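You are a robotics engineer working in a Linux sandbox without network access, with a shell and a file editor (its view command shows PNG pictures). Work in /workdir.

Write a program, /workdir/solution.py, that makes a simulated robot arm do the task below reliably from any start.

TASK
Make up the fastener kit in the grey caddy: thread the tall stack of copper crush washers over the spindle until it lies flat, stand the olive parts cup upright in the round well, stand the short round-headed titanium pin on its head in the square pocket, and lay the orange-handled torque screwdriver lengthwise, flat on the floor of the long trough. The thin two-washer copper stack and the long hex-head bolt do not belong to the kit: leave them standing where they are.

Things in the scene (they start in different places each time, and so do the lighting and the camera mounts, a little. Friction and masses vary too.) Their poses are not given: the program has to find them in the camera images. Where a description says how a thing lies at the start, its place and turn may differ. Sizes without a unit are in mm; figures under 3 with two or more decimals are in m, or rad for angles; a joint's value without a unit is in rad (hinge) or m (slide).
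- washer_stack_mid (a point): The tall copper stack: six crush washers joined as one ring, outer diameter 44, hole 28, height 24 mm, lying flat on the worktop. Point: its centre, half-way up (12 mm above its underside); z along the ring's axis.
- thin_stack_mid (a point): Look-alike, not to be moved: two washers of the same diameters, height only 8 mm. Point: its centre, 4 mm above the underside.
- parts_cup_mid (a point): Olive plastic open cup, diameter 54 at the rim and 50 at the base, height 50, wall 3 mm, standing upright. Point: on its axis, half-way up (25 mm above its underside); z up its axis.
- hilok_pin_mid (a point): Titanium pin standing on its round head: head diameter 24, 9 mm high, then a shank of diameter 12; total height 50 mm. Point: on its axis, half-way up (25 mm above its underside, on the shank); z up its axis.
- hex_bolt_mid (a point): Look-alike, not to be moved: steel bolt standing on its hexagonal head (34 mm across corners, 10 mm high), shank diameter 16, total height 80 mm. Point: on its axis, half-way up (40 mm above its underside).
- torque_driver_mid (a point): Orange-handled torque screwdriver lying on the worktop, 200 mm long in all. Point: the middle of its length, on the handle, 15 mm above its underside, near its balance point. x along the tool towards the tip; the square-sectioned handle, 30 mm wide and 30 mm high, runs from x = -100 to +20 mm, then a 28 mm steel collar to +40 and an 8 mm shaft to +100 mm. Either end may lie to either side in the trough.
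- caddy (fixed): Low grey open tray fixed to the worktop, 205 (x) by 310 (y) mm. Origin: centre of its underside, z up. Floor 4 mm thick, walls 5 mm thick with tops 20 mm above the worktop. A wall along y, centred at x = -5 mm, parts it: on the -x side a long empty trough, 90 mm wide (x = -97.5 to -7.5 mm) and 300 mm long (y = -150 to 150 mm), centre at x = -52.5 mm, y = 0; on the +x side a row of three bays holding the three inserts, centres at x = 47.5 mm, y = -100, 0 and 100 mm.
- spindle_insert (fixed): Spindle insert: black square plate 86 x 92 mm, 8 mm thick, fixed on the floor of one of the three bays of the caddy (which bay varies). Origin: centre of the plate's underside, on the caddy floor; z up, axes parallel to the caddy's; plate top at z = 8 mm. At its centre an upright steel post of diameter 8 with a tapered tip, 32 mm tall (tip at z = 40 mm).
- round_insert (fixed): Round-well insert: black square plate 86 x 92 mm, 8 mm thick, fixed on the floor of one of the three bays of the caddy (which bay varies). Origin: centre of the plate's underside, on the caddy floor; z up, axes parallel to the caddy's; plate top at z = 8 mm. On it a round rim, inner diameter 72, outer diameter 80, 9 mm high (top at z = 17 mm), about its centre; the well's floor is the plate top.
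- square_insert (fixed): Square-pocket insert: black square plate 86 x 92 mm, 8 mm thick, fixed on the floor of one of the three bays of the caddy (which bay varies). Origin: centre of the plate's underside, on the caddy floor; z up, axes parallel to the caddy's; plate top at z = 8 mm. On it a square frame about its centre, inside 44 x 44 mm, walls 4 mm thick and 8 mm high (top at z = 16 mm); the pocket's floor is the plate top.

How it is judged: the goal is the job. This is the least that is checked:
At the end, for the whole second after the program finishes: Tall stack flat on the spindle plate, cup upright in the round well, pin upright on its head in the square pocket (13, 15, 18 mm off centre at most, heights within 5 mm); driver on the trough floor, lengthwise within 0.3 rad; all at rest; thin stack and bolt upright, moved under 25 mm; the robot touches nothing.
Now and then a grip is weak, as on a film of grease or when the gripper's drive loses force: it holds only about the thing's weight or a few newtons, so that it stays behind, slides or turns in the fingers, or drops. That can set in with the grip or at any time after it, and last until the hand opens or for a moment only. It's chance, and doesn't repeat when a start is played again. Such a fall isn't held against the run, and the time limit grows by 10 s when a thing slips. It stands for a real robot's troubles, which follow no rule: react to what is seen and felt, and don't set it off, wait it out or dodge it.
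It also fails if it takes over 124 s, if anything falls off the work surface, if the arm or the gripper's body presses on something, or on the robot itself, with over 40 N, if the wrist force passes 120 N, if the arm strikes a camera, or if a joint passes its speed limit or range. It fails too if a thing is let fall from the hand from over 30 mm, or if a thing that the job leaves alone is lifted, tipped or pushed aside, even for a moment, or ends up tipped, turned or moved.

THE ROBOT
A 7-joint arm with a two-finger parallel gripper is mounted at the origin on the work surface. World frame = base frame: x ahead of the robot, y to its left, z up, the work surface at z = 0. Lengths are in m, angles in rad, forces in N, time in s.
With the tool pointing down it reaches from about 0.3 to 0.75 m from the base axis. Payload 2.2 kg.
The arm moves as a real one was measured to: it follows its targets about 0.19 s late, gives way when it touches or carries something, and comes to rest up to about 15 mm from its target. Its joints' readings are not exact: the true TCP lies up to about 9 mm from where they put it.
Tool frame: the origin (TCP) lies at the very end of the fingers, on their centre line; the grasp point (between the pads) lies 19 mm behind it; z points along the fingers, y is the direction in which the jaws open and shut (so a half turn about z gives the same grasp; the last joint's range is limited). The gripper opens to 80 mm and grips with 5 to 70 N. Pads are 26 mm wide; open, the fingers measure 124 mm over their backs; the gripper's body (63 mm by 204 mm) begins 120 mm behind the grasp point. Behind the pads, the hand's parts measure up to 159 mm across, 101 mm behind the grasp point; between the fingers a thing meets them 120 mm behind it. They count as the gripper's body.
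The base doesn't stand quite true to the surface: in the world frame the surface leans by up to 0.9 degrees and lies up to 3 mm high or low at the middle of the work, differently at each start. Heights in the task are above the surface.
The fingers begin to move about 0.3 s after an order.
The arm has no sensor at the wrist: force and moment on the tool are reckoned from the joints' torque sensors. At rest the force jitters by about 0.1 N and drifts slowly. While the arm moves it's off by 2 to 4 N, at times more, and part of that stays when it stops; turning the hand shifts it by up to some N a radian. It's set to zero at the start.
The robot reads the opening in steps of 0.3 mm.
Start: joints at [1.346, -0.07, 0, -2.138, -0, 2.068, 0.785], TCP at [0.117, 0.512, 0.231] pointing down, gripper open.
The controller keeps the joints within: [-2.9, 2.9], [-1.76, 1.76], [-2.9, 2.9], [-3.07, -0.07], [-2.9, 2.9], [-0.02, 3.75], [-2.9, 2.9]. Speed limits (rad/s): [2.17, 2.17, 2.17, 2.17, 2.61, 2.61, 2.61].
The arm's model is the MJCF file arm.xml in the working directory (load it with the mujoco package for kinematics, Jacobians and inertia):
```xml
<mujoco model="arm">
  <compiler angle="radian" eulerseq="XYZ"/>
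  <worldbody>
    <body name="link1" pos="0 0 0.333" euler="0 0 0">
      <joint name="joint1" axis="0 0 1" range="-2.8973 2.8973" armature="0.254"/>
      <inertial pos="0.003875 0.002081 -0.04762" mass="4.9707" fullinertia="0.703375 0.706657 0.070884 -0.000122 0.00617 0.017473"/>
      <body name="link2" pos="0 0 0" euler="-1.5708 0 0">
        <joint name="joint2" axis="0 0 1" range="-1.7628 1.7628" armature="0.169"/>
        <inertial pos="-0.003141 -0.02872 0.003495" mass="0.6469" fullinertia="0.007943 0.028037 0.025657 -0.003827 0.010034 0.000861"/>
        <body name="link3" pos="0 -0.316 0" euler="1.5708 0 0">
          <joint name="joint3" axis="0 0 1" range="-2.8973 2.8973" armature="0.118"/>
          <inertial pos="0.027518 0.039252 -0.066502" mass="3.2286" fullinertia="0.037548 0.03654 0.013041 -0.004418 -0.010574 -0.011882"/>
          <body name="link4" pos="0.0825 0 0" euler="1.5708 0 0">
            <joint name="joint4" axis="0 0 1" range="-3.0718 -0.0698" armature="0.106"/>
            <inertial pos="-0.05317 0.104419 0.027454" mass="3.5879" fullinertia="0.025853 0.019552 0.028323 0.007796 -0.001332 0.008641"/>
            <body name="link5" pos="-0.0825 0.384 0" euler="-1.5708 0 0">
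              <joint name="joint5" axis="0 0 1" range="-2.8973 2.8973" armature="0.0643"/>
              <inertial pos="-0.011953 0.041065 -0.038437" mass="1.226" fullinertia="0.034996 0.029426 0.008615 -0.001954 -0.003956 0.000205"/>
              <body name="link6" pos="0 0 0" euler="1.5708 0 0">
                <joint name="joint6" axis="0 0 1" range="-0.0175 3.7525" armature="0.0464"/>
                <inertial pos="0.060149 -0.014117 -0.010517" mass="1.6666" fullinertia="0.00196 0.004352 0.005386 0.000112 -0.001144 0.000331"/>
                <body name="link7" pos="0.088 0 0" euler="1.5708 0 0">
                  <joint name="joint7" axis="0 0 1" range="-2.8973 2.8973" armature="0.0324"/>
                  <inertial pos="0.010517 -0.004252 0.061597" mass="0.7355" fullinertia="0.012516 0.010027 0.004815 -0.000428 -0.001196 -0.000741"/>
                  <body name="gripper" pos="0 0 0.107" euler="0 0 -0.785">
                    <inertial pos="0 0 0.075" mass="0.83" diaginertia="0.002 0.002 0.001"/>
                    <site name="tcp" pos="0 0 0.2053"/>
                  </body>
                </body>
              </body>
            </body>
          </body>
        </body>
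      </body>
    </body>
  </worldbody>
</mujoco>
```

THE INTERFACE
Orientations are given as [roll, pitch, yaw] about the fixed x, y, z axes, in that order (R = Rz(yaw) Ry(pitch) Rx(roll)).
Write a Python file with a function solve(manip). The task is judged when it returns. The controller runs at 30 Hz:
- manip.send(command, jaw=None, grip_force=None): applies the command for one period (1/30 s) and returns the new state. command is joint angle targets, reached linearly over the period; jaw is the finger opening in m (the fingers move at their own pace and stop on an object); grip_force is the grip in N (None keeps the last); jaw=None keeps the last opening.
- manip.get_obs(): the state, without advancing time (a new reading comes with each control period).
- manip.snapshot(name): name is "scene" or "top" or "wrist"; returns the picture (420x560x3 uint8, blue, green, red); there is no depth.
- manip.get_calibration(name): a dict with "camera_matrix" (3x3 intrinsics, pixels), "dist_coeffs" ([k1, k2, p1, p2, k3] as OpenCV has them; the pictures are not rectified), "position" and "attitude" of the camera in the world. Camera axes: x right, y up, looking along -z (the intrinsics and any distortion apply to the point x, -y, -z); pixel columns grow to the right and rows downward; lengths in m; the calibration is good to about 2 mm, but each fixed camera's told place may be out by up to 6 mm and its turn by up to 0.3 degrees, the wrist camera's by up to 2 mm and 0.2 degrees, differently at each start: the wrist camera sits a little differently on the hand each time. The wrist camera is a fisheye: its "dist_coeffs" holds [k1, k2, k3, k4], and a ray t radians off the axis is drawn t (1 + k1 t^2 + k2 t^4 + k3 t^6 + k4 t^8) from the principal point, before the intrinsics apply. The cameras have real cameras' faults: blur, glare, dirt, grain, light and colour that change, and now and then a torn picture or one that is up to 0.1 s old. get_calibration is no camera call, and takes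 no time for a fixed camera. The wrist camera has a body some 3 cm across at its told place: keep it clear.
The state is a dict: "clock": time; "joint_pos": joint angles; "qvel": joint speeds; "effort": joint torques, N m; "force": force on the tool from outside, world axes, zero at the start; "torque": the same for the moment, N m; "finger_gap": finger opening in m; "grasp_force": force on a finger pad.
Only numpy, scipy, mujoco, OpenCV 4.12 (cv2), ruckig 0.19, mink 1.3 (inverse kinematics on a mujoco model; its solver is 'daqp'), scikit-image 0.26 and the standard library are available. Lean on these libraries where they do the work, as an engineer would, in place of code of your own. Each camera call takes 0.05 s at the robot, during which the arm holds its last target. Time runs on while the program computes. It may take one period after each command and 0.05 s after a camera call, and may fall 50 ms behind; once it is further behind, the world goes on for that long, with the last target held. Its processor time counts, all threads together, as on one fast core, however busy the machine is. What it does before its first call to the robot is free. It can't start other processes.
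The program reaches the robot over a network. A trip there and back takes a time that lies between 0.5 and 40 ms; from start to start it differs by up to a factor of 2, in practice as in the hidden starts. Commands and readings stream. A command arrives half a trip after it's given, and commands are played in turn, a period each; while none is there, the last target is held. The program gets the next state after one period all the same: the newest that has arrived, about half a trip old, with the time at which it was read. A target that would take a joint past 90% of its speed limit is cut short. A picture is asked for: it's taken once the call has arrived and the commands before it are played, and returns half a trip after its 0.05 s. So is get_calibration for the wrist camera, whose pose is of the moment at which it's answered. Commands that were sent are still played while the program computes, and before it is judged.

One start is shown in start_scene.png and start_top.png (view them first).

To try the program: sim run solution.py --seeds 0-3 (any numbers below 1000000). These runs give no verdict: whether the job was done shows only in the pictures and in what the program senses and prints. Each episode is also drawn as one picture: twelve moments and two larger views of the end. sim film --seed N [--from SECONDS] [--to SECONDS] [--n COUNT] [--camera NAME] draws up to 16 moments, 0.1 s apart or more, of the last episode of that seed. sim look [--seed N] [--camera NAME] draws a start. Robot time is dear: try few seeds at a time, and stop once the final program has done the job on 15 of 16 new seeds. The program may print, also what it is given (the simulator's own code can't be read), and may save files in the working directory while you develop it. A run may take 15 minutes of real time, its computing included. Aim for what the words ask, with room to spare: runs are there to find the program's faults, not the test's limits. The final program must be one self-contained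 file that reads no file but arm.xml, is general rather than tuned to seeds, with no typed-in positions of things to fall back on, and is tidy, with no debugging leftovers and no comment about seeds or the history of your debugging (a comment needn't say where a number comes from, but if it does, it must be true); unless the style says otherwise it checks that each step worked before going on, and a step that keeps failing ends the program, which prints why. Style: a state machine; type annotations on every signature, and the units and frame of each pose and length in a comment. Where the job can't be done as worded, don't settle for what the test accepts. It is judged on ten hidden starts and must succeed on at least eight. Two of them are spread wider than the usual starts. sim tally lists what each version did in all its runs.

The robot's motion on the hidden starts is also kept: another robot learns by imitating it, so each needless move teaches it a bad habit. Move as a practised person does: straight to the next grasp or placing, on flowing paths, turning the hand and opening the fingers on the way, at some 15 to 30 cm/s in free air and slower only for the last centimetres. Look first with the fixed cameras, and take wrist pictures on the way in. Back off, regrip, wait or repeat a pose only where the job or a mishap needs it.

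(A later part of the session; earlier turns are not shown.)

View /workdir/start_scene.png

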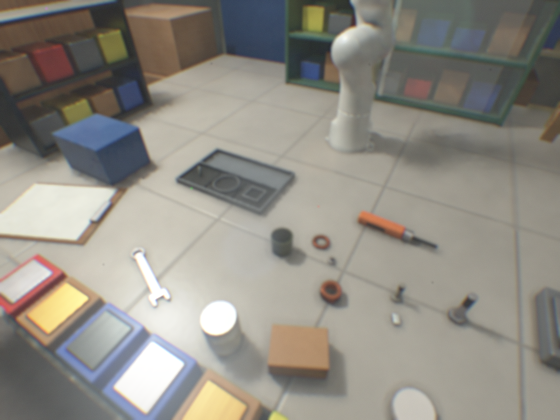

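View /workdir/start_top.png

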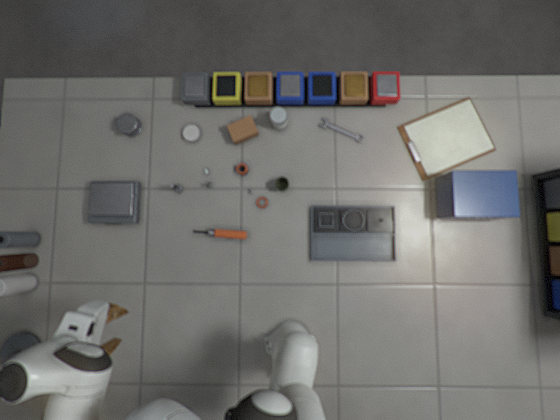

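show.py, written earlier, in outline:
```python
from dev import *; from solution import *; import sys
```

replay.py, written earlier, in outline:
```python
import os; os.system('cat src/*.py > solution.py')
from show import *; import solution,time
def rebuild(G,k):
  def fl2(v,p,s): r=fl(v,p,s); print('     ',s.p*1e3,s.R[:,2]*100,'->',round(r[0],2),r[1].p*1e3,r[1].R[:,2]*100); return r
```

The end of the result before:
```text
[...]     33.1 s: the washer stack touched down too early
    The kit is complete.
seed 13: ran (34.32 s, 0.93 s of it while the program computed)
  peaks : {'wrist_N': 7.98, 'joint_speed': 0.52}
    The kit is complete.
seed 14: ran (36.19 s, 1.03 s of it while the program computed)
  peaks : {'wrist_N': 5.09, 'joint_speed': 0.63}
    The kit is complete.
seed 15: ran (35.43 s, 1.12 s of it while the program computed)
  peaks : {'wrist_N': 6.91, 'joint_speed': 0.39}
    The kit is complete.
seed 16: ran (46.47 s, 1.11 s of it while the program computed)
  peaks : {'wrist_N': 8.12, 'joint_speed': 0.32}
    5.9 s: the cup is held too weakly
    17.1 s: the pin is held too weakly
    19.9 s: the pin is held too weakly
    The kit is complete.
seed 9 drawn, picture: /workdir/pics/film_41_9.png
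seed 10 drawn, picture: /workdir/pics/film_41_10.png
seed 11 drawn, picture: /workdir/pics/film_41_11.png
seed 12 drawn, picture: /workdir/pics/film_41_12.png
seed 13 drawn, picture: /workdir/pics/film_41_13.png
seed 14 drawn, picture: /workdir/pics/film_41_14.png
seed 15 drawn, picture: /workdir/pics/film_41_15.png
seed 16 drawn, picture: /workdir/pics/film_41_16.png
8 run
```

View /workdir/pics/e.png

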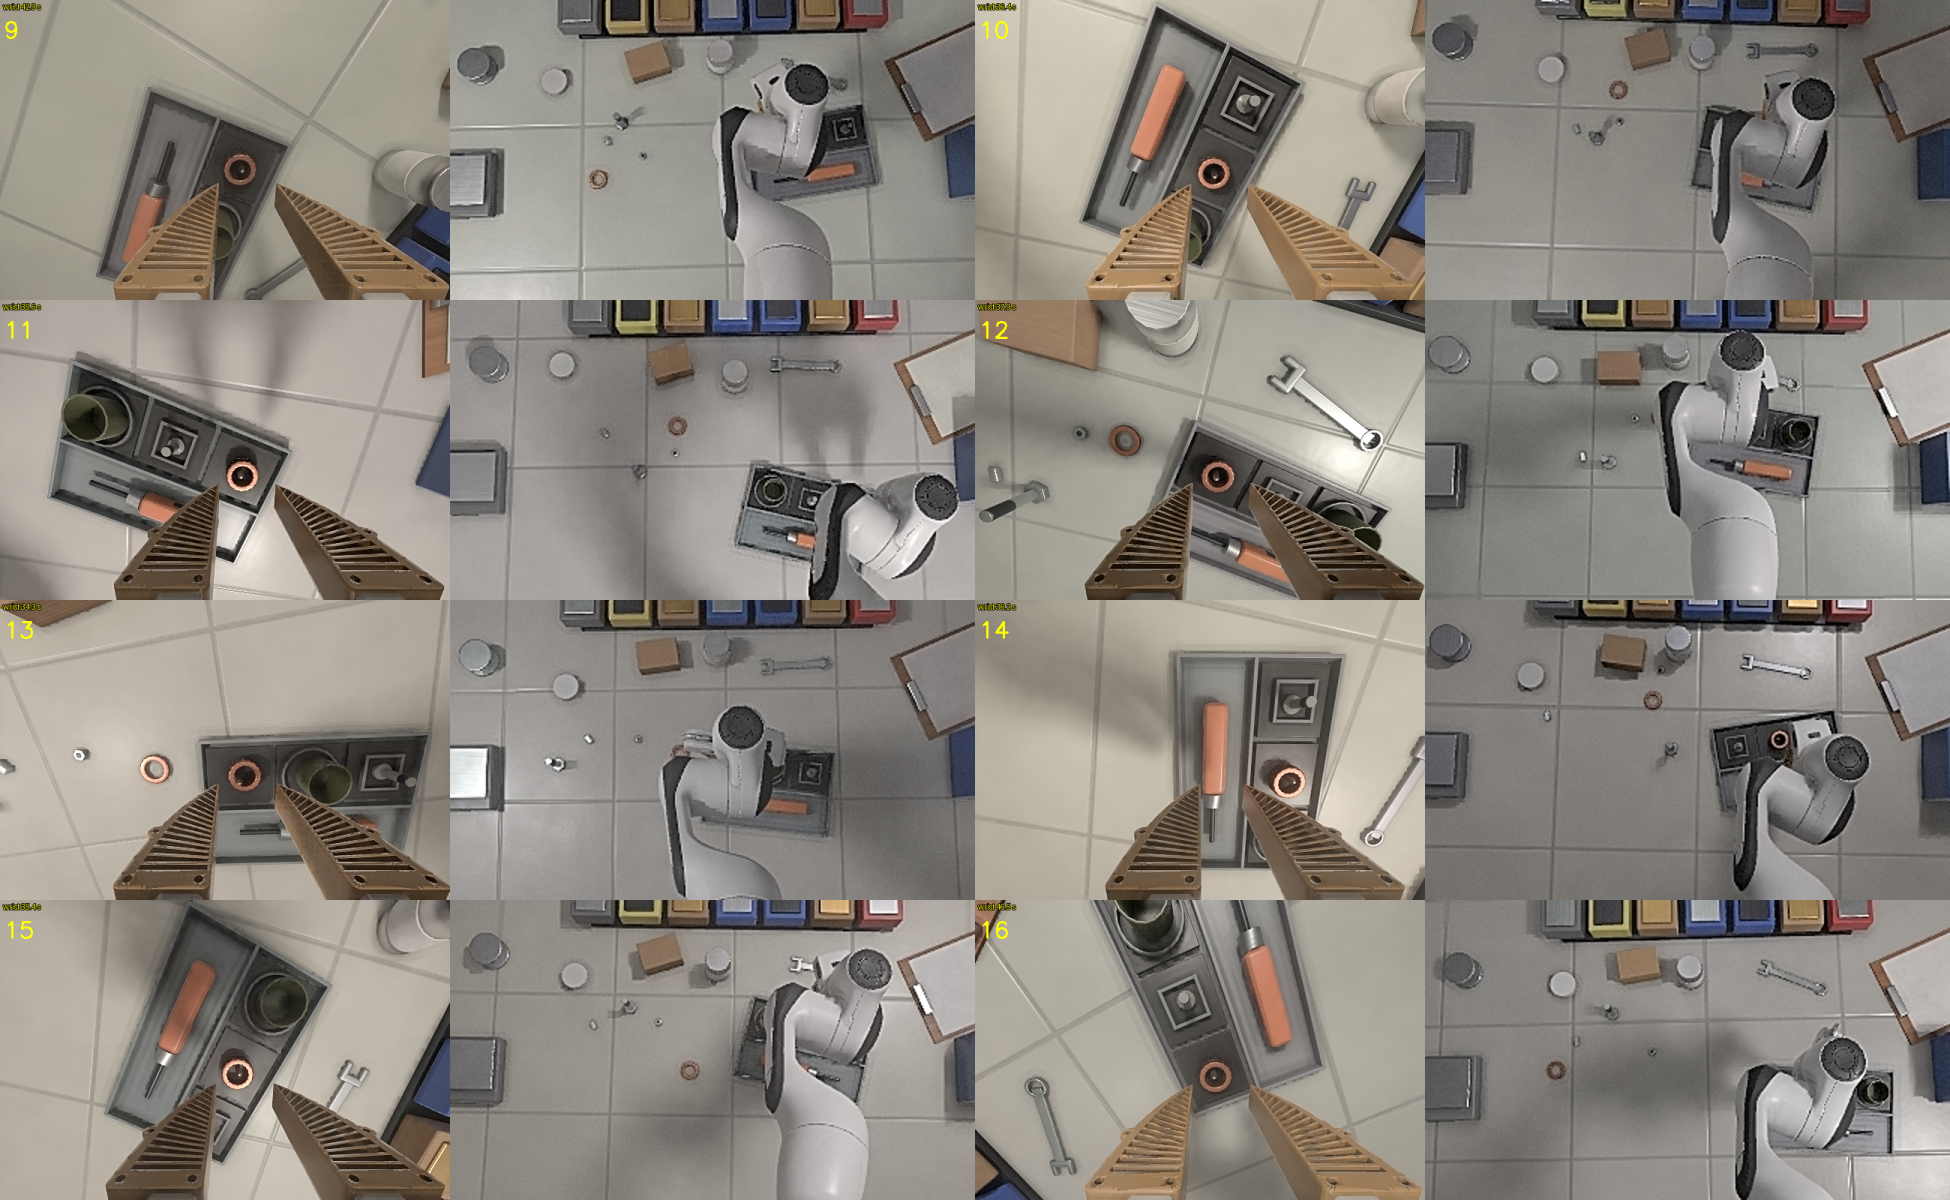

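```bash
cd /workdir; python stats.py 9 10 11 12 13 14 15 16; cat > forces.py <<'E'
from show import *
for i in sys.argv[1:]:
    G=loadr(i); S=G['steps']; t=np.array([s[2]['clock'] for s in S]); F=np.array([s[2]['force'] for s in S]); gf=np.array([s[2]['grasp_force'] for s in S])
    ev=lambda x:[e for e in G['ev'] if e[0]<x][-1]; o=[];last=-9;lw=-9
    for k in range(16,len(t)):
        d=F[k]-np.median(F[k-15:k+1],0); e=ev(t[k])
        if np.linalg.norm(d)>7.5 and d[2]>-3 and t[k]-last>.5: last=t[k]; o.append(f"{t[k]:.1f} {e[1]} {e[2][-5:]} {max(np.linalg.norm(F[k:k+4]-F[k]+d,axis=1)):.0f}N")
        if e[1]=='carry' and gf[k]<22 and t[k]-lw>3: lw=t[k]; o.append(f"\n      weak {t[k]:.1f} {e[2]} z={S[k][3][2]*1e3:.0f} {gf[k-2:k+22].round().astype(int)}\n")
        if e[1] in('reach',) and gf[k]>.3 and t[k]-lw>1: lw=t[k]; o.append(f"TOUCH {t[k]:.1f} {e[2]} {gf[k:k+5].max():.1f}")
    print(i,' | '.join(o))
E
python forces.py 9 10 11 12 13 14 15 16; python show.py 12 32 35 | grep -v caddy;  python show.py 16 4 23 >/dev/null
```

View /workdir/pics/p.png

```text
cup      9 tips: est  21.8 inhand  21.0 contact  19.3 | xy [-0.9  0.5] gap 49.4 knock 1.3 seat -1,1 zs [1.5 1.7] sc [77, 76] cad [5.2 5.7 5.7]
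cup     10 tips: est  18.8 inhand  21.8 contact  17.3 | xy [ 0.9 -0.9] gap 51.0 knock 1.1 seat -1,1 zs [7.1 1.6 4.5 0.4] sc [55, 71, 75, 77] cad [2.1 2.  1.9]
cup     11 tips: est  18.8 inhand  18.0 contact  17.8 | xy [3.5 0.4] gap 49.7 knock 0.8 seat 1,-4 zs [-2.5 -3.9 -0.5 -1.1] sc [60, 62, 64, 64] cad [ 3.   0.2 -2.1  1.5]
cup     12 tips: est  19.3 inhand  17.3 contact  20.1 | xy [ 2.2 -0.2] gap 51.0 knock 1.0 seat 1,-1 zs [ 0.9  1.5  4.5 -2.1] sc [63, 65, 67, 62] cad [5.9 7.7 7. ]
cup     14 tips: est  18.2 inhand  18.4 contact  21.1 | xy [-1.4  0.4] gap 50.0 knock 2.3 seat 2,-5 zs [-10.   -8.5   5.8   1.1   4.5   4.5  -0.7] sc [59, 53, 59, 58, 67, 69, 60] cad [8.6 5.1 3.  4.3]
cup     15 tips: est  19.2 inhand  20.7 contact  19.5 | xy [-1.4 -1.9] gap 50.4 knock 4.6 seat 1,-0 zs [1.8 5.  5.7 5.5] sc [57, 62, 69, 68] cad [0.1 0.6 2.2 1.9 3.1]
driver   9 tips: est   8.9 inhand  11.1 contact   6.8 | xy [6.  1.2] gap 27.8 knock 0.5 seat -0,-1 zs [0.2 1.5 0.6] sc [77, 80, 80] cad [5.9 5.  6.8 4.9]
driver  10 tips: est  22.9 inhand  22.2 contact  19.0 | xy [-8.4 -1.6] gap 27.8 knock 3.0 seat 1,2 zs [3.  3.8 1.3 6.7] sc [65, 54, 73, 80] cad [4.  3.9 4.7 4.7]
driver  11 tips: est   9.5 inhand   8.4 contact   2.9 | xy [0.7 1.1] gap 28.1 knock 1.6 seat 2,-1 zs [ -5.3 -10.7  -8.2] sc [51, 69, 73] cad [ 0.6 -0.   2.1  0.5]
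driver  12 tips: est   9.8 inhand  10.8 contact   7.8 | xy [ 4.6 -0.5] gap 27.8 knock 1.1 seat -1,-1 zs [-4.4  3.7  4.1 -7.6] sc [68, 70, 74, 66] cad [9.2 9.1 8.8 8.8]
driver  14 tips: est   8.5 inhand   7.2 contact   6.0 | xy [-4.3  0.2] gap 28.1 knock 1.4 seat -1,-0 zs [0.9 2.6 2.4 2.6] sc [63, 65, 72, 75] cad [8.4 5.6 7.  6.9]
driver  15 tips: est   9.3 inhand   9.5 contact   2.3 | xy [-5.9 -1.5] gap 28.1 knock 2.0 seat 0,3 zs [ 5.1 -2.4  0.5  0.4] sc [66, 59, 82, 84] cad [1.5 2.4 3.6 2.7]
driver  16 tips: est   9.6 inhand  10.3 contact  10.1 | xy [2.8 0.3] gap 27.8 knock 1.1 seat 1,-0 zs [3.4 0.2 1.8] sc [45, 64, 69] cad [1.8 3.1 4.9 4. ]
pin      9 tips: est  16.4 inhand   nan contact  14.7 | xy [nan nan] gap 7.8 knock 1.7 seat -1,-2 zs [-1.3 -1.3] sc [58, 62] cad [4.5 4.3 1.7 3.6]
pin     10 tips: est  16.9 inhand   nan contact  13.4 | xy [nan nan] gap 9.2 knock 0.4 seat -2,-0 zs [0.6 3.4 3.9 1.5] sc [28, 44, 53, 60] cad [-0.2  5.5  7.4]
pin     11 tips: est  16.8 inhand   nan contact  20.7 | xy [nan nan] gap 9.2 knock 0.7 seat 1,-2 zs [1.6 3.2 0.7] sc [34, 47, 49] cad [-0.2 -0.3  1.2]
pin     12 tips: est  17.0 inhand   nan contact  18.8 | xy [nan nan] gap 8.8 knock 0.8 seat -1,-1 zs [4.1 7.5 7.9] sc [37, 54, 58] cad [9.3 8.8 8.9 8.8]
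pin     15 tips: est  16.7 inhand   nan contact  16.7 | xy [nan nan] gap 9.2 knock 0.7 seat -1,-0 zs [ 4.1  7.6 10.1  4.5] sc [42, 37, 48, 60] cad [1.  0.7 1.7]
pin     16 tips: est  17.9 inhand   nan contact  24.2 | xy [nan nan] gap 7.5 knock 1.3 seat -3,-2 zs [5.8 8.6] sc [58, 63] cad [2.1 4.5 4.7]
stack    9 tips: est   5.5 inhand  10.1 contact   4.9 | xy [4.8 1.1] gap 38.9 knock 1.8 seat 1,2 zs [6.1 4.6 4.2] sc [67, 66, 59] cad [3.8 5.6 7.3 3.5 5.6]
stack   10 tips: est   4.7 inhand   7.7 contact   3.7 | xy [ 2.6 -1. ] gap 41.2 knock 1.2 seat 0,1 zs [10.1  6.8  5. ] sc [60, 64, 62] cad [8.4 3.  4.  2.6 3.2]
stack   11 tips: est   5.3 inhand   7.9 contact   9.9 | xy [2.4 1. ] gap 40.9 knock 0.7 seat -5,-4 zs [ 2.1  2.  -0.1] sc [56, 63, 56] cad [-2.1 -1.6 -1.7]
stack   13 tips: est   5.1 inhand   8.9 contact   7.0 | xy [-0.8  1.3] gap 39.2 knock 1.5 seat -0,-2 zs [8.9 4.4 3.5] sc [61, 64, 63] cad [ 2.2  1.6 -0.6]
stack   14 tips: est   4.8 inhand   9.6 contact   7.6 | xy [3.3 0.5] gap 40.5 knock 1.1 seat -2,-4 zs [8.5 9.6 6.1] sc [61, 70, 54] cad [9.  8.5 7.9 6.8]
stack   15 tips: est   5.3 inhand   8.3 contact   9.4 | xy [ 3.9 -1.9] gap 40.5 knock 1.0 seat 4,-6 zs [ 7.7 10.5  7. ] sc [58, 58, 45] cad [0.9 0.7 2.1 1.1]
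stack   16 tips: est   5.5 inhand   8.7 contact   4.6 | xy [-3.2  0.1] gap 39.2 knock 1.0 seat 1,2 zs [1.7 5.7 5.5 5.7] sc [71, 71, 71, 67] cad [ 8.  10.1  8.6  7.5]
9 
      weak 6.2 cup z=97 [30 30 16 12 11 11 11 11 11 11 11 11 11 11 11 11 11 11 11 11 11 11 11 11]
 | 
      weak 18.5 pin z=21 [30 30 15 11 10 10 10 10 10 10 10 10 10 10 10 10 10 10 10  7  0  0  0  0]
 | 33.7 carry river 8N | 40.4 carry stack 10N
10 16.0 carry pin 16N | 20.3 grip river 41N | 24.6 release river 9N | 33.9 carry stack 10N
11 17.9 carry pin 10N | 26.3 carry river 8N | 33.0 carry stack 16N
12 17.5 carry pin 9N | 33.0 carry stack 10N | 35.4 carry stack 8N
13 8.2 carry cup 20N | 17.1 carry pin 12N
14 16.5 carry cup 8N | 25.8 carry stack 11N | TOUCH 28.9 driver 1.1
15 17.1 carry pin 8N | 32.9 carry stack 17N
16 
      weak 5.9 cup z=33 [30 22  9  7  7  6  6  6  6  6  6  6  6  6  6  6  6  6  2  0  0  0  0  0]
 | 11.4 carry cup 9N | 
      weak 17.0 pin z=28 [30 30 11  9  8  8  8  8  8  8  8  8  8  8  8  8  8  8  8  8  4  0  0  0]
 | 22.3 set_down pin 8N | 27.2 carry pin 9N | 35.0 carry river 10N
33.0:snag 33.1:carry
32.19 carry stack [642.1 -44.5  77.9] sc 0.63 0.76 tool [ 0.6  0.2 -6. ] [   2.1   -0.  -100. ]
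32.49 carry stack [641.4 -43.5  47.7] sc 0.59 0.75 tool [ 0.5 -0.2 -6.3] [   0.3   -0.  -100. ]
33.06 snag stack [640.9 -41.8  29.4] sc 0.59 0.75 tool [-0.1 -0.1 -4.9] [   0.2   -0.  -100. ]
33.72 carry stack [643.4 -41.9  90.7] sc 0.61 0.76 tool [ 0.5  0.1 -5.5] [   2.6   -0.  -100. ]
33.92 carry stack [649.3 -38.  115.4] sc 0.59 0.76 tool [ 0.4  0.1 -5.4] [   3.   -0. -100.]
34.12 carry stack [646.8 -39.7 113.2] sc 0.56 0.76 tool [ 0.3  0.2 -5.2] [   2.8   -0.  -100. ]
34.41 carry stack [645.  -51.   77.7] sc 0.63 0.76 tool [ 0.7 -0.  -6.5] [   2.3   -0.  -100. ]
34.71 carry stack [646.8 -49.   50.9] sc 0.57 0.75 tool [ 0.6 -0.2 -6.5] [   1.4   -0.  -100. ]
```

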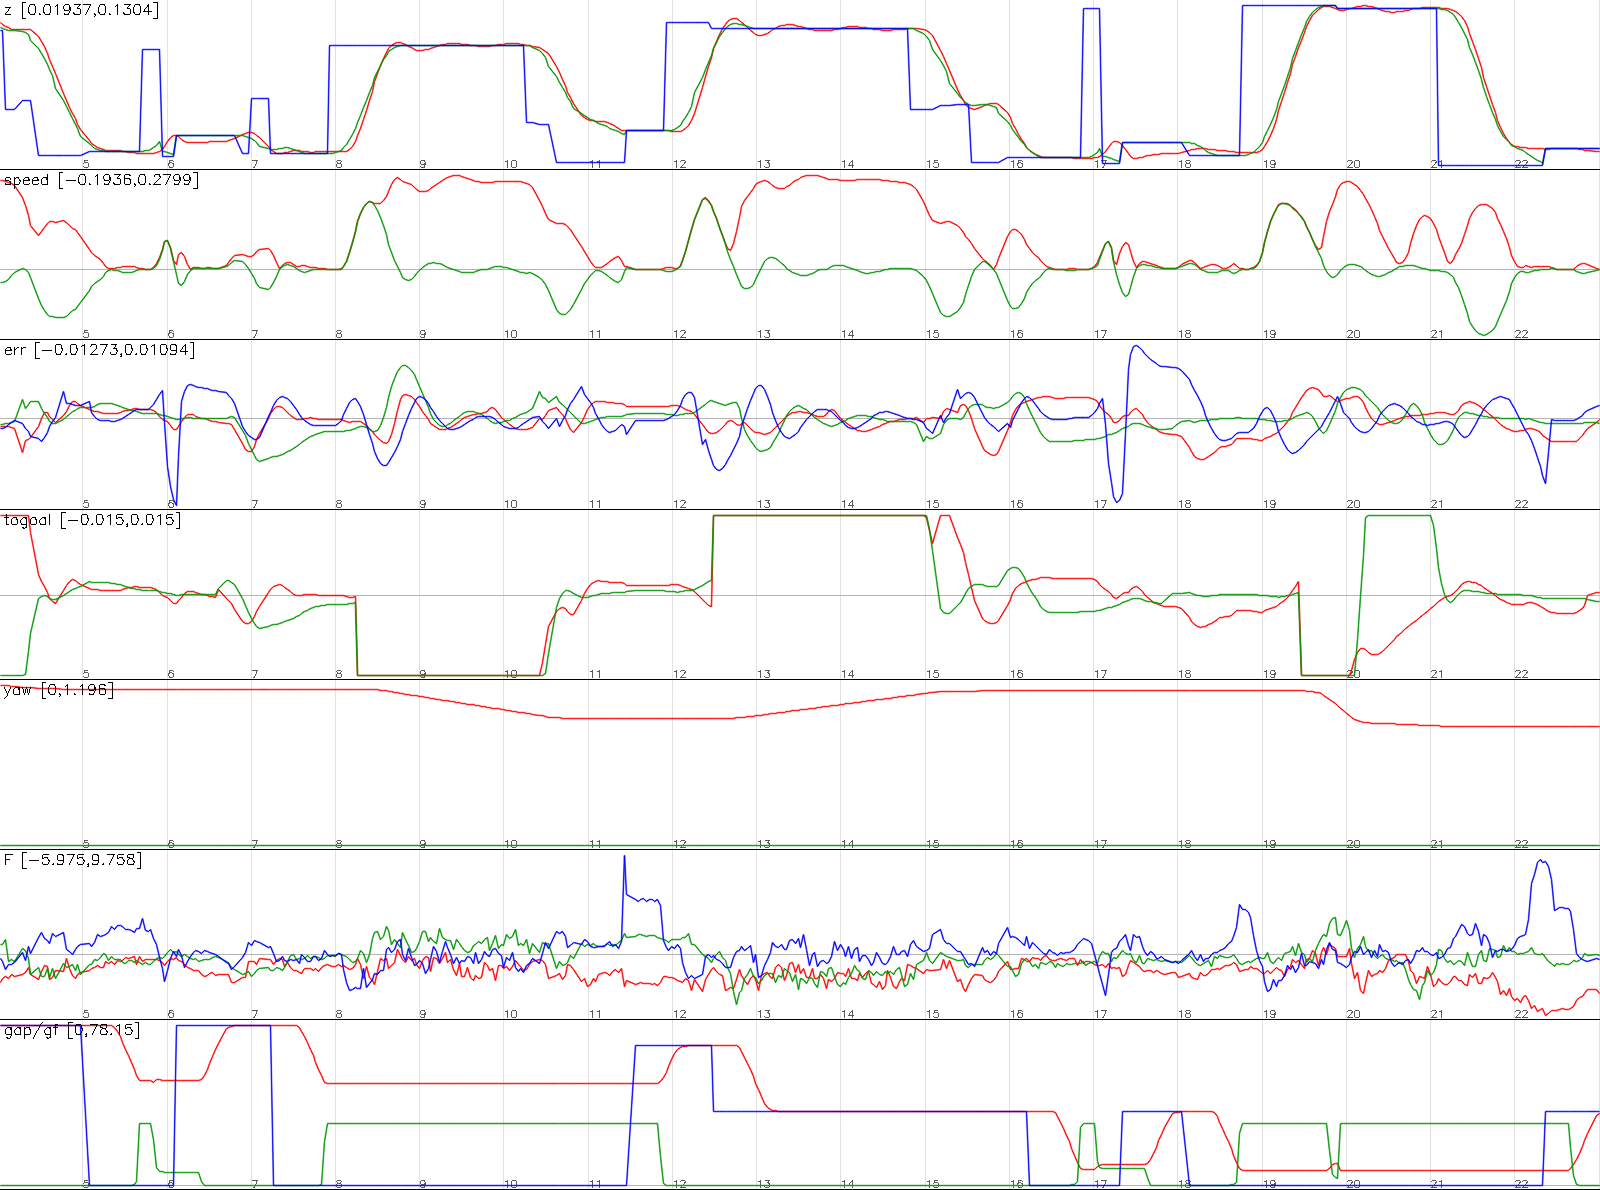

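```bash
cd /workdir; python show.py 12 31.5 35 | grep caddy; python show.py 14 10 13.5;python show.py 14 27.5 29.5; cp pics/t.png pics/t6.png; python show.py 10 18.8 21.5 full; python - <<'E'
from show import *
for i,a,b in ((10,19.5,20.5),(14,28.6,29.1)):
  for s in loadr(i)['steps']:
    o=s[2]
    if a<o['clock']<b: print(round(o['clock'],2),fk(o['joint_pos'])[0]*1e3,s[3][:4]*1e3,s[5][:4]*1e3,round(o['finger_gap']*1e3,1),round(o['grasp_force'],1),o['force'])
E
```

View /workdir/pics/t.png

```text
31.71 carry caddy [ 578.6 -136.9    4. ] sc 0.48 0.61 -0.167
31.90 carry caddy [ 577.2 -134.9    3.9] sc 0.57 0.55 -0.173
32.19 carry caddy [ 577.8 -134.7    5.2] sc 0.55 0.49 -0.167
32.49 carry caddy [ 583.1 -134.3    0.6] sc 0.54 0.44 -0.167
33.06 snag caddy [ 583.4 -128.5    1.3] sc 0.54 0.39 -0.166
33.72 carry caddy [ 583.5 -130.3    3.2] sc 0.55 0.56 -0.168
33.92 carry caddy [ 583.3 -135.7    9.4] sc 0.49 0.53 -0.17
34.12 carry caddy [ 583.6 -136.8    9.9] sc 0.64 0.54 -0.172
34.41 carry caddy [ 583.4 -135.3   11.8] sc 0.63 0.49 -0.172
34.71 carry caddy [ 583.4 -134.5   11.3] sc 0.68 0.41 -0.171
12.0:grip 12.6:carry
10.36 reach cup [637.8 226.1  15. ] sc 0.59 0.99 tool [ 3.  39.9 97.2] [   0.1   -0.  -100. ]
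10.56 reach cup [638.2 231.   16.5] sc 0.53 1.00 tool [-19.9  15.5  90.9] [   0.1    0.  -100. ]
10.76 reach cup [631.4 231.7  30.8] sc 0.59 1.00 tool [-14.2  -0.4  52.5] [   0.1   -0.1 -100. ]
10.96 reach cup [633.1 230.3  26.1] sc 0.58 1.00 tool [-0.6 -2.1 29.9] [  -0.    0. -100.]
11.26 reach cup [631.1 233.   29.5] sc 0.67 1.00 tool [ 7.9 -3.9 20.4] [  -0.1    0.6 -100. ]
11.56 reach cup [631.1 232.8  29.5] sc 0.69 1.00 tool [ 0.9 -1.7 37.4] [  -0.     0.4 -100. ]
11.86 reach cup [632.4 232.4  24.3] sc 0.60 1.00 tool [-5.8  2.6 19.8] [   0.3   -0.3 -100. ]
29.3:grip
28.24 reach driver [528.8 123.4  15.9] sc 0.63 0.64 tool [  7.7 -30.   97.3] [-98.7 -15.8  -0.3]
28.44 reach driver [528.4 124.   17.6] sc 0.65 1.00 tool [-2.   5.  94.2] [-100.    -2.4   -0.2]
28.74 reach driver [527.6 127.   17.4] sc 0.72 1.00 tool [-11.    5.9  56.9] [-100.     0.7    0.1]
29.04 reach driver [527.3 127.7  17.6] sc 0.75 1.00 tool [-3.3 -7.  20.4] [-100.    -1.3    0.1]
19.7:grip 20.3:carry
18.88 reach driver [336.8 297.4  18. ] sc 0.65 0.71 tool [ 12.6 -37.4  75. ] [-100.    -2.7   -0.4]
19.07 reach driver [331.3 301.3  18.8] sc 0.54 1.00 tool [-1.4 -5.3 66.8] [-99.9  -4.   -0.2]
19.27 reach driver [331.9 296.   16.3] sc 0.73 1.00 tool [-7.5  4.4 42.6] [-99.9  -3.6   0.2]
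19.58 reach driver [332.5 300.2  21.7] sc 0.80 1.00 tool [-1.3 -7.9  9.4] [-100.    -0.1    0.3]
19.51 [340.3 297.3  31.6] [ 335.1  301.1   28.9 1063.4] [ 333.9  300.9   41.  1058.9] 54.0 0.0 [-0.7 -0.4  1.4]
19.62 [337.9 298.9  27.3] [ 334.   301.2   25.  1059.4] [ 333.9  303.6   41.8 1058.9] 54.0 0.0 [ 0.4 -0.4  0.9]
19.65 [336.5 299.9  25.8] [ 333.9  301.5   24.1 1058.9] [ 333.9  303.6   41.8 1058.9] 54.0 0.0 [ 0.  -0.4  0.4]
19.68 [335.1 301.   24.5] [ 333.9  302.    23.8 1058.9] [ 333.9  303.6   13.8 1058.9] 54.0 0.0 [ 0.3 -0.5  0.3]
19.72 [333.8 302.1  23.4] [ 333.9  302.6   24.  1058.9] [ 333.9  303.6   13.8 1058.9] 54.0 0.0 [-0.  -1.2  0.1]
19.75 [332.9 303.3  22.8] [ 333.9  303.1   24.6 1058.9] [ 333.9  303.6   13.8 1058.9] 54.0 0.0 [-0.6 -1.5 -0.7]
19.78 [332.2 304.4  22.7] [ 333.9  303.5   25.6 1058.9] [ 333.9  303.6   13.8 1058.9] 54.0 0.0 [-1.1 -1.  -0.6]
19.82 [332.1 305.8  23.2] [ 333.9  303.6   26.7 1058.9] [ 333.9  303.6   13.8 1058.9] 54.0 0.0 [-2.  -1.4  0.2]
19.85 [332.5 307.4  24.1] [ 333.9  303.6   28.  1058.9] [ 333.9  303.6   13.8 1058.9] 54.0 0.0 [-2.5 -1.5 -0.7]
19.88 [333.  308.5  25.4] [ 333.9  303.6   29.2 1058.9] [ 333.9  303.6   13.8 1058.9] 54.0 0.0 [-2.  -0.7 -1.9]
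19.92 [333.5 309.2  27.1] [ 333.9  303.6   30.3 1058.9] [ 333.9  303.6   13.8 1058.9] 54.0 0.0 [-2.  -0.6 -1.9]
19.95 [334.  309.5  29.1] [ 333.9  303.6   31.2 1058.9] [ 333.9  303.6   13.8 1058.9] 54.0 0.0 [-1.7 -0.5 -1.5]
19.98 [334.3 309.8  31.2] [ 333.9  303.6   31.7 1058.9] [ 333.9  303.6   13.8 1058.9] 54.0 0.0 [-1.6 -0.1 -1.4]
20.02 [334.5 310.   33.1] [ 333.9  303.6   31.8 1058.9] [ 333.9  303.6   13.8 1058.9] 53.6 0.0 [-1.3 -0.3 -1.3]
20.05 [334.6 310.1  34.7] [ 333.9  303.6   31.3 1058.9] [ 333.9  303.6   13.8 1058.9] 52.0 0.0 [-1.6 -0.1 -1. ]
20.08 [334.6 310.2  35.8] [ 333.9  303.6   30.5 1058.9] [ 333.9  303.6   13.8 1058.9] 49.4 0.0 [-1.1  0.1 -0.8]
20.12 [334.7 310.2  36.2] [ 333.9  303.6   29.3 1058.9] [ 333.9  303.6   13.8 1058.9] 46.4 0.0 [-1.1  0.6 -0.4]
20.15 [334.5 310.1  35.9] [ 333.9  303.6   27.9 1058.9] [ 333.9  303.6   13.8 1058.9] 43.2 0.0 [-0.8  0.4 -0.4]
20.18 [334.2 309.8  34.9] [ 333.9  303.6   26.4 1058.9] [ 333.9  303.6   13.8 1058.9] 39.9 0.0 [-0.5  0.4  1.5]
20.22 [334.2 309.7  33.3] [ 333.9  303.6   24.7 1058.9] [ 333.9  303.6   13.8 1058.9] 36.6 0.3 [-0.3 -0.3  2.9]
20.25 [334.3 309.6  31.2] [ 333.9  303.6   22.9 1058.9] [ 333.9  303.6   13.8 1058.9] 33.4 0.2 [-0.6  0.   3.2]
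20.28 [334.4 309.5  28.7] [ 333.9  303.6   21.1 1058.9] [ 333.9  303.6   13.8 1058.9] 30.1 0.3 [-0.2  0.8  2.8]
20.32 [334.7 309.7  26.7] [ 333.9  303.6   19.3 1058.9] [ 333.9  303.6   13.8 1058.9] 27.8 30.0 [-9.5 -5.7 38.9]
20.35 [335.3 310.1  26.9] [ 333.9  303.6   26.7 1058.9] [ 333.9  303.6  125.7 1058.9] 27.8 30.0 [-2.8 -0.2  9.8]
20.38 [335.6 310.2  26.8] [ 333.9  303.6   26.8 1058.9] [ 333.9  303.6  125.7 1058.9] 27.8 30.0 [-4.1 -2.  14.3]
20.42 [335.8 310.3  26.8] [ 333.9  303.6   27.2 1058.9] [ 333.9  303.6  125.7 1058.9] 27.8 30.0 [-4.9 -2.  15.8]
20.45 [335.9 310.4  27. ] [ 333.9  303.6   27.8 1058.9] [ 333.9  303.6  125.7 1058.9] 27.8 30.0 [-3.4 -0.6  7.7]
20.48 [335.9 310.4  27.1] [ 333.9  303.6   29.  1058.9] [ 333.9  303.6  125.7 1058.9] 27.8 30.0 [-3.1 -0.3  5.9]
28.61 [532.8 137.8  85.4] [536.  134.7  78.9 319. ] [532.2 125.3  12.6 335.9] 54.0 0.0 [-0.8  1.3  1. ]
28.64 [534.6 137.3  80.3] [536.3 133.4  74.7 322.5] [532.2 125.3  12.6 335.9] 54.0 0.0 [0.  0.7 1.5]
28.68 [536.1 136.3  75.3] [535.8 130.4  66.1 330.2] [532.2 125.3  12.6 335.9] 54.0 0.0 [-0.   1.7  0.9]
28.77 [538.  130.9  61.2] [534.4 127.6  57.2 336. ] [532.2 125.3  12.4 333.6] 54.0 0.0 [ 1.4  1.6 -0.4]
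28.81 [537.4 128.5  56.6] [533.6 126.5  52.8 337. ] [532.2 125.3  12.4 333.6] 54.0 0.0 [ 1.1  0.4 -0.2]
28.84 [536.3 126.1  52.4] [533.  125.8  48.4 336.9] [532.2 125.3  12.4 333.6] 54.0 0.0 [0.6 0.4 0.1]
28.88 [535.  124.1  48.5] [532.5 125.5  44.1 336. ] [532.2 125.3  12.4 333.6] 54.0 1.1 [0.1 1.  2.6]
28.91 [534.1 122.8  45.2] [532.3 125.3  40.1 334.9] [532.2 125.3  12.4 333.6] 54.0 0.0 [ 0.9 -0.4  1.2]
28.94 [533.3 122.3  41.9] [532.2 125.3  36.3 333.9] [532.2 125.3  12.4 333.6] 54.0 0.0 [0.4 0.8 0.7]
28.98 [532.7 122.2  38.6] [532.2 125.3  29.6 333.6] [532.2 125.3  12.4 333.6] 54.0 0.2 [ 0.1  1.6 -0.1]
29.07 [533.  122.7  29.2] [532.2 125.5  24.1 333.2] [531.4 128.3  12.6 326.1] 54.0 0.9 [-0.4  1.4  2.3]
```

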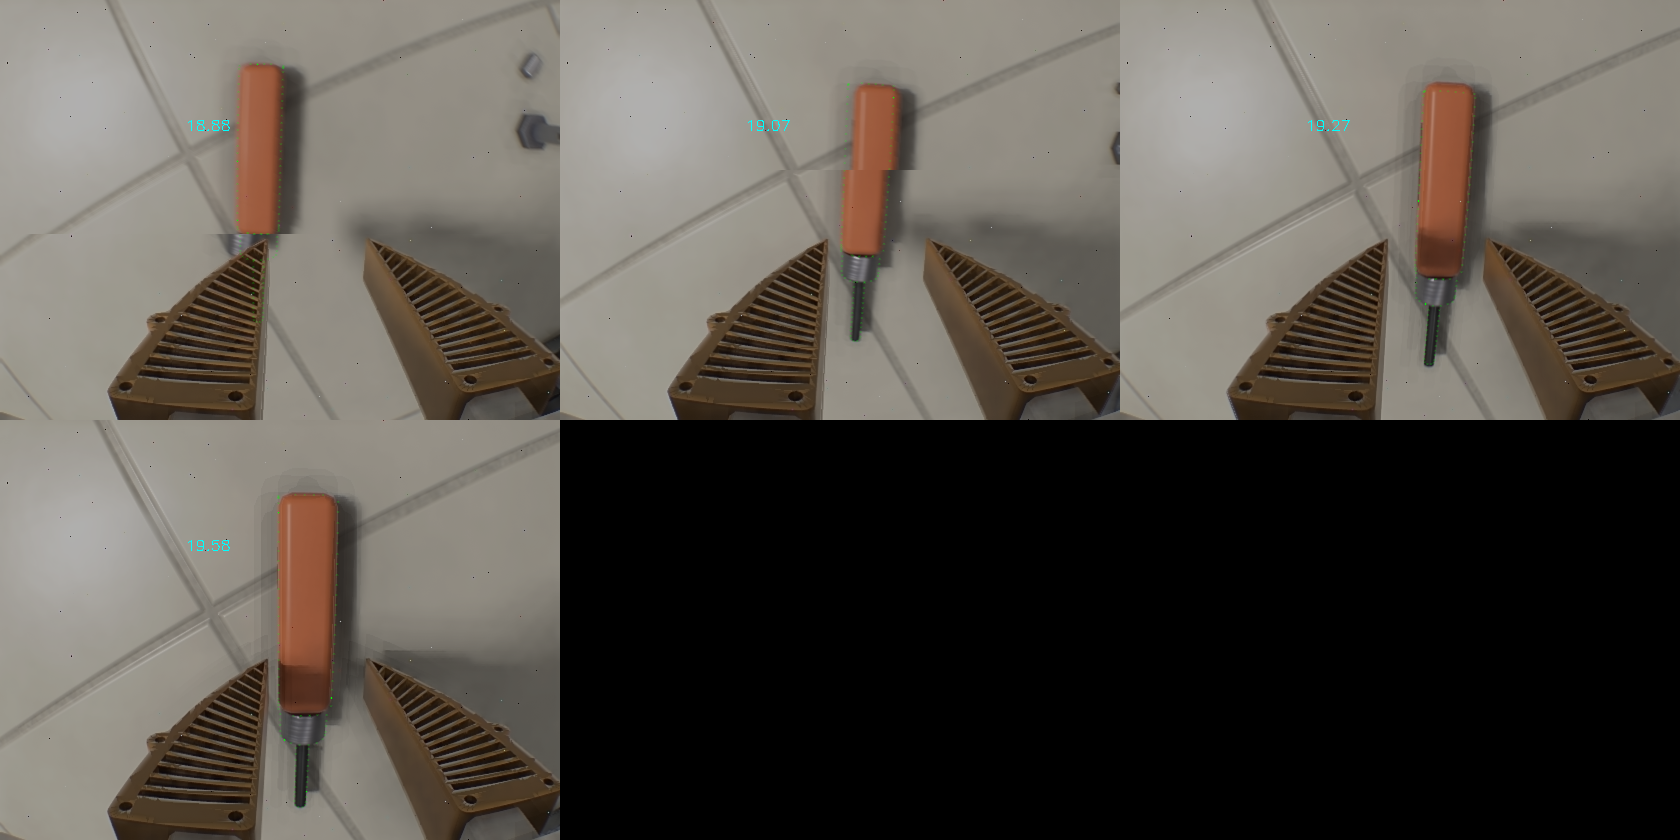

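```bash
cd /workdir; sim film --seed 14 --from 28.5 --to 30.7 --n 12 --camera wrist; python show.py 14 28 30 full >/dev/null;  cat > t10.py <<'E'
from replay import *
G=loadr(14); print(G['ev'][1][3]['bolt'][0]*1e3,G['ev'][1][3]['driver'][0]*1e3)
for k,p in enumerate(G['pics']):
    if 28<p[2]['clock']<30:
        v,hand,L,part,st,im,t=rebuild(G,k); T=Tracker(L.poses[BOLT],MAY_LEAN/2); print(t,T.update(v,BOLT),T.pose.p*1e3,T.pose.R[:,2]*100,hand.local(T.pose.p)*1e3)
E
python t10.py; sed 's/X\*3\]/X*25]/; s/model.pkl/m5.pkl/' id3.py > i7.py;  for r in r10 r11 r13 r14 "r10 r11 r12 r13 r14 r15 a2 exp"; do python i7.py $r | tr -d '\n' | tr -s ' '; echo; done
```

```bash
cd /workdir; cp $(ls -t pics/part_*_14.png | head -1) pics/f.png
```

View /workdir/pics/f.png

```text
picture: /workdir/pics/part_1_14.png
[540.  82.  40.] [520.2 136.2  15. ]
28.2417 True [553.5  67.8  39.5] [ -0.4  -1.9 100. ] [ 3.3 30.7 73.7]
28.4417 True [553.6  67.6  39.8] [ -1.6  -0.3 100. ] [ 1.7 66.6 72. ]
28.7417 True [551.9  69.6  41.3] [ -2.2   1.8 100. ] [-5.5 68.  33.1]
29.0417 True [553.6  64.7  41.4] [ -1.4   0.  100. ] [ 0.6 61.1 -3.5]
15[[82.3899 48.4452 65.1604 21.2486 37.2381 55.5786 10.5251]][[12.0139 9.3691 4.9916 5.5389 3.0078 5.8981 1.3028]][[273.1078 11.6555 23.8388 1.9275]][[1.0335 0.5314 1.1099 0.2743 0.5428 1.6129 0.324 ]][[0.0962 0.1021 0.1 0.1027 0.1002 0.0998 0.0719]][0.0151][[-0.1424 1.2672 -0.0129 -0.7592 0.0422 -0.0211 0.0141]][0.072][1.2678 0.8983 1.6013 0.2823 0.7645 0.2781 0.6941 0.2215 0.6239 0.3679]
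15[[73.0907 43.4418 70.4022 22.6032 34.8353 47.7126 10.3612]][[11.1468 8.7179 4.984 5.3322 3.0099 5.7599 1.3204]][[250.3312 13.1172 21.8322 2.0565]][[0.9856 0.5697 1.021 0.4068 0.8139 1.3919 0.3375]][[0.0965 0.1017 0.1 0.1047 0.1002 0.1017 0.0611]][0.0135][[-0.1429 1.0866 -0.0265 -0.7496 0.0772 -0.0667 0.0193]][0.0679][1.1743 0.9414 1.1919 0.2755 0.6512 0.2591 0.7362 0.2963 0.7928 0.3854]
15[[80.4716 43.941 66.4215 19.4391 36.9627 53.6735 10.0367]][[12.2769 8.6514 4.999 4.9516 3.0061 6.3637 1.2202]][[254.0138 12.6315 21.52 1.9758]][[0.9695 0.5406 1.0421 0.2987 0.533 1.5257 0.3571]][[0.0973 0.1032 0.1001 0.1094 0.1001 0.1008 0.0634]][0.0143][[-0.1119 1.185 -0.0298 -0.7484 0.0328 -0.0714 0.0184]][0.0689][1.3873 0.7395 1.3295 0.2528 0.7402 0.2374 0.7685 0.2102 0.7156 0.3746]
15[[68.3685 46.2619 63.0888 21.2238 37.974 44.9023 10.517 ]][[10.7862 8.8006 4.9979 5.2496 3.0084 5.5137 1.4493]][[275.3459 13.1444 24.2127 1.9607]][[0.9587 0.7803 1.0903 0.3254 0.5485 1.279 0.3216]][[0.0965 0.1009 0.1001 0.1031 0.1002 0.1002 0.0621]][0.0131][[-0.1057 1.2704 0.0374 -0.7971 0.0654 -0.1317 0.0071]][0.0667][1.2084 0.8721 1.5951 0.3571 0.8302 0.2605 0.6907 0.2203 0.6666 0.4502]
118[[ 80.859 80.6347 103.8965 23.4976 83.7163 89.7592 10.2021]][[13.0833 14.9883 4.5924 6.7283 3.0008 10.378 1.3119]][[291.9283 8.6867 20.6416 1.2916]][[1.1503 0.9558 1.6186 0.36 2.3153 2.467 0.2799]][[0.0929 0.6845 0.1009 0.1813 0.0999 0.3987 0.0374]][0.0187][[-0.1558 1.5974 -0.0344 -0.7919 -0.3034 0.0692 0.0118]][0.0693][1.107 1.0372 1.3739 0.4903 0.7098 0.3236 0.6688 0.2242 0.715 0.552 ]
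```

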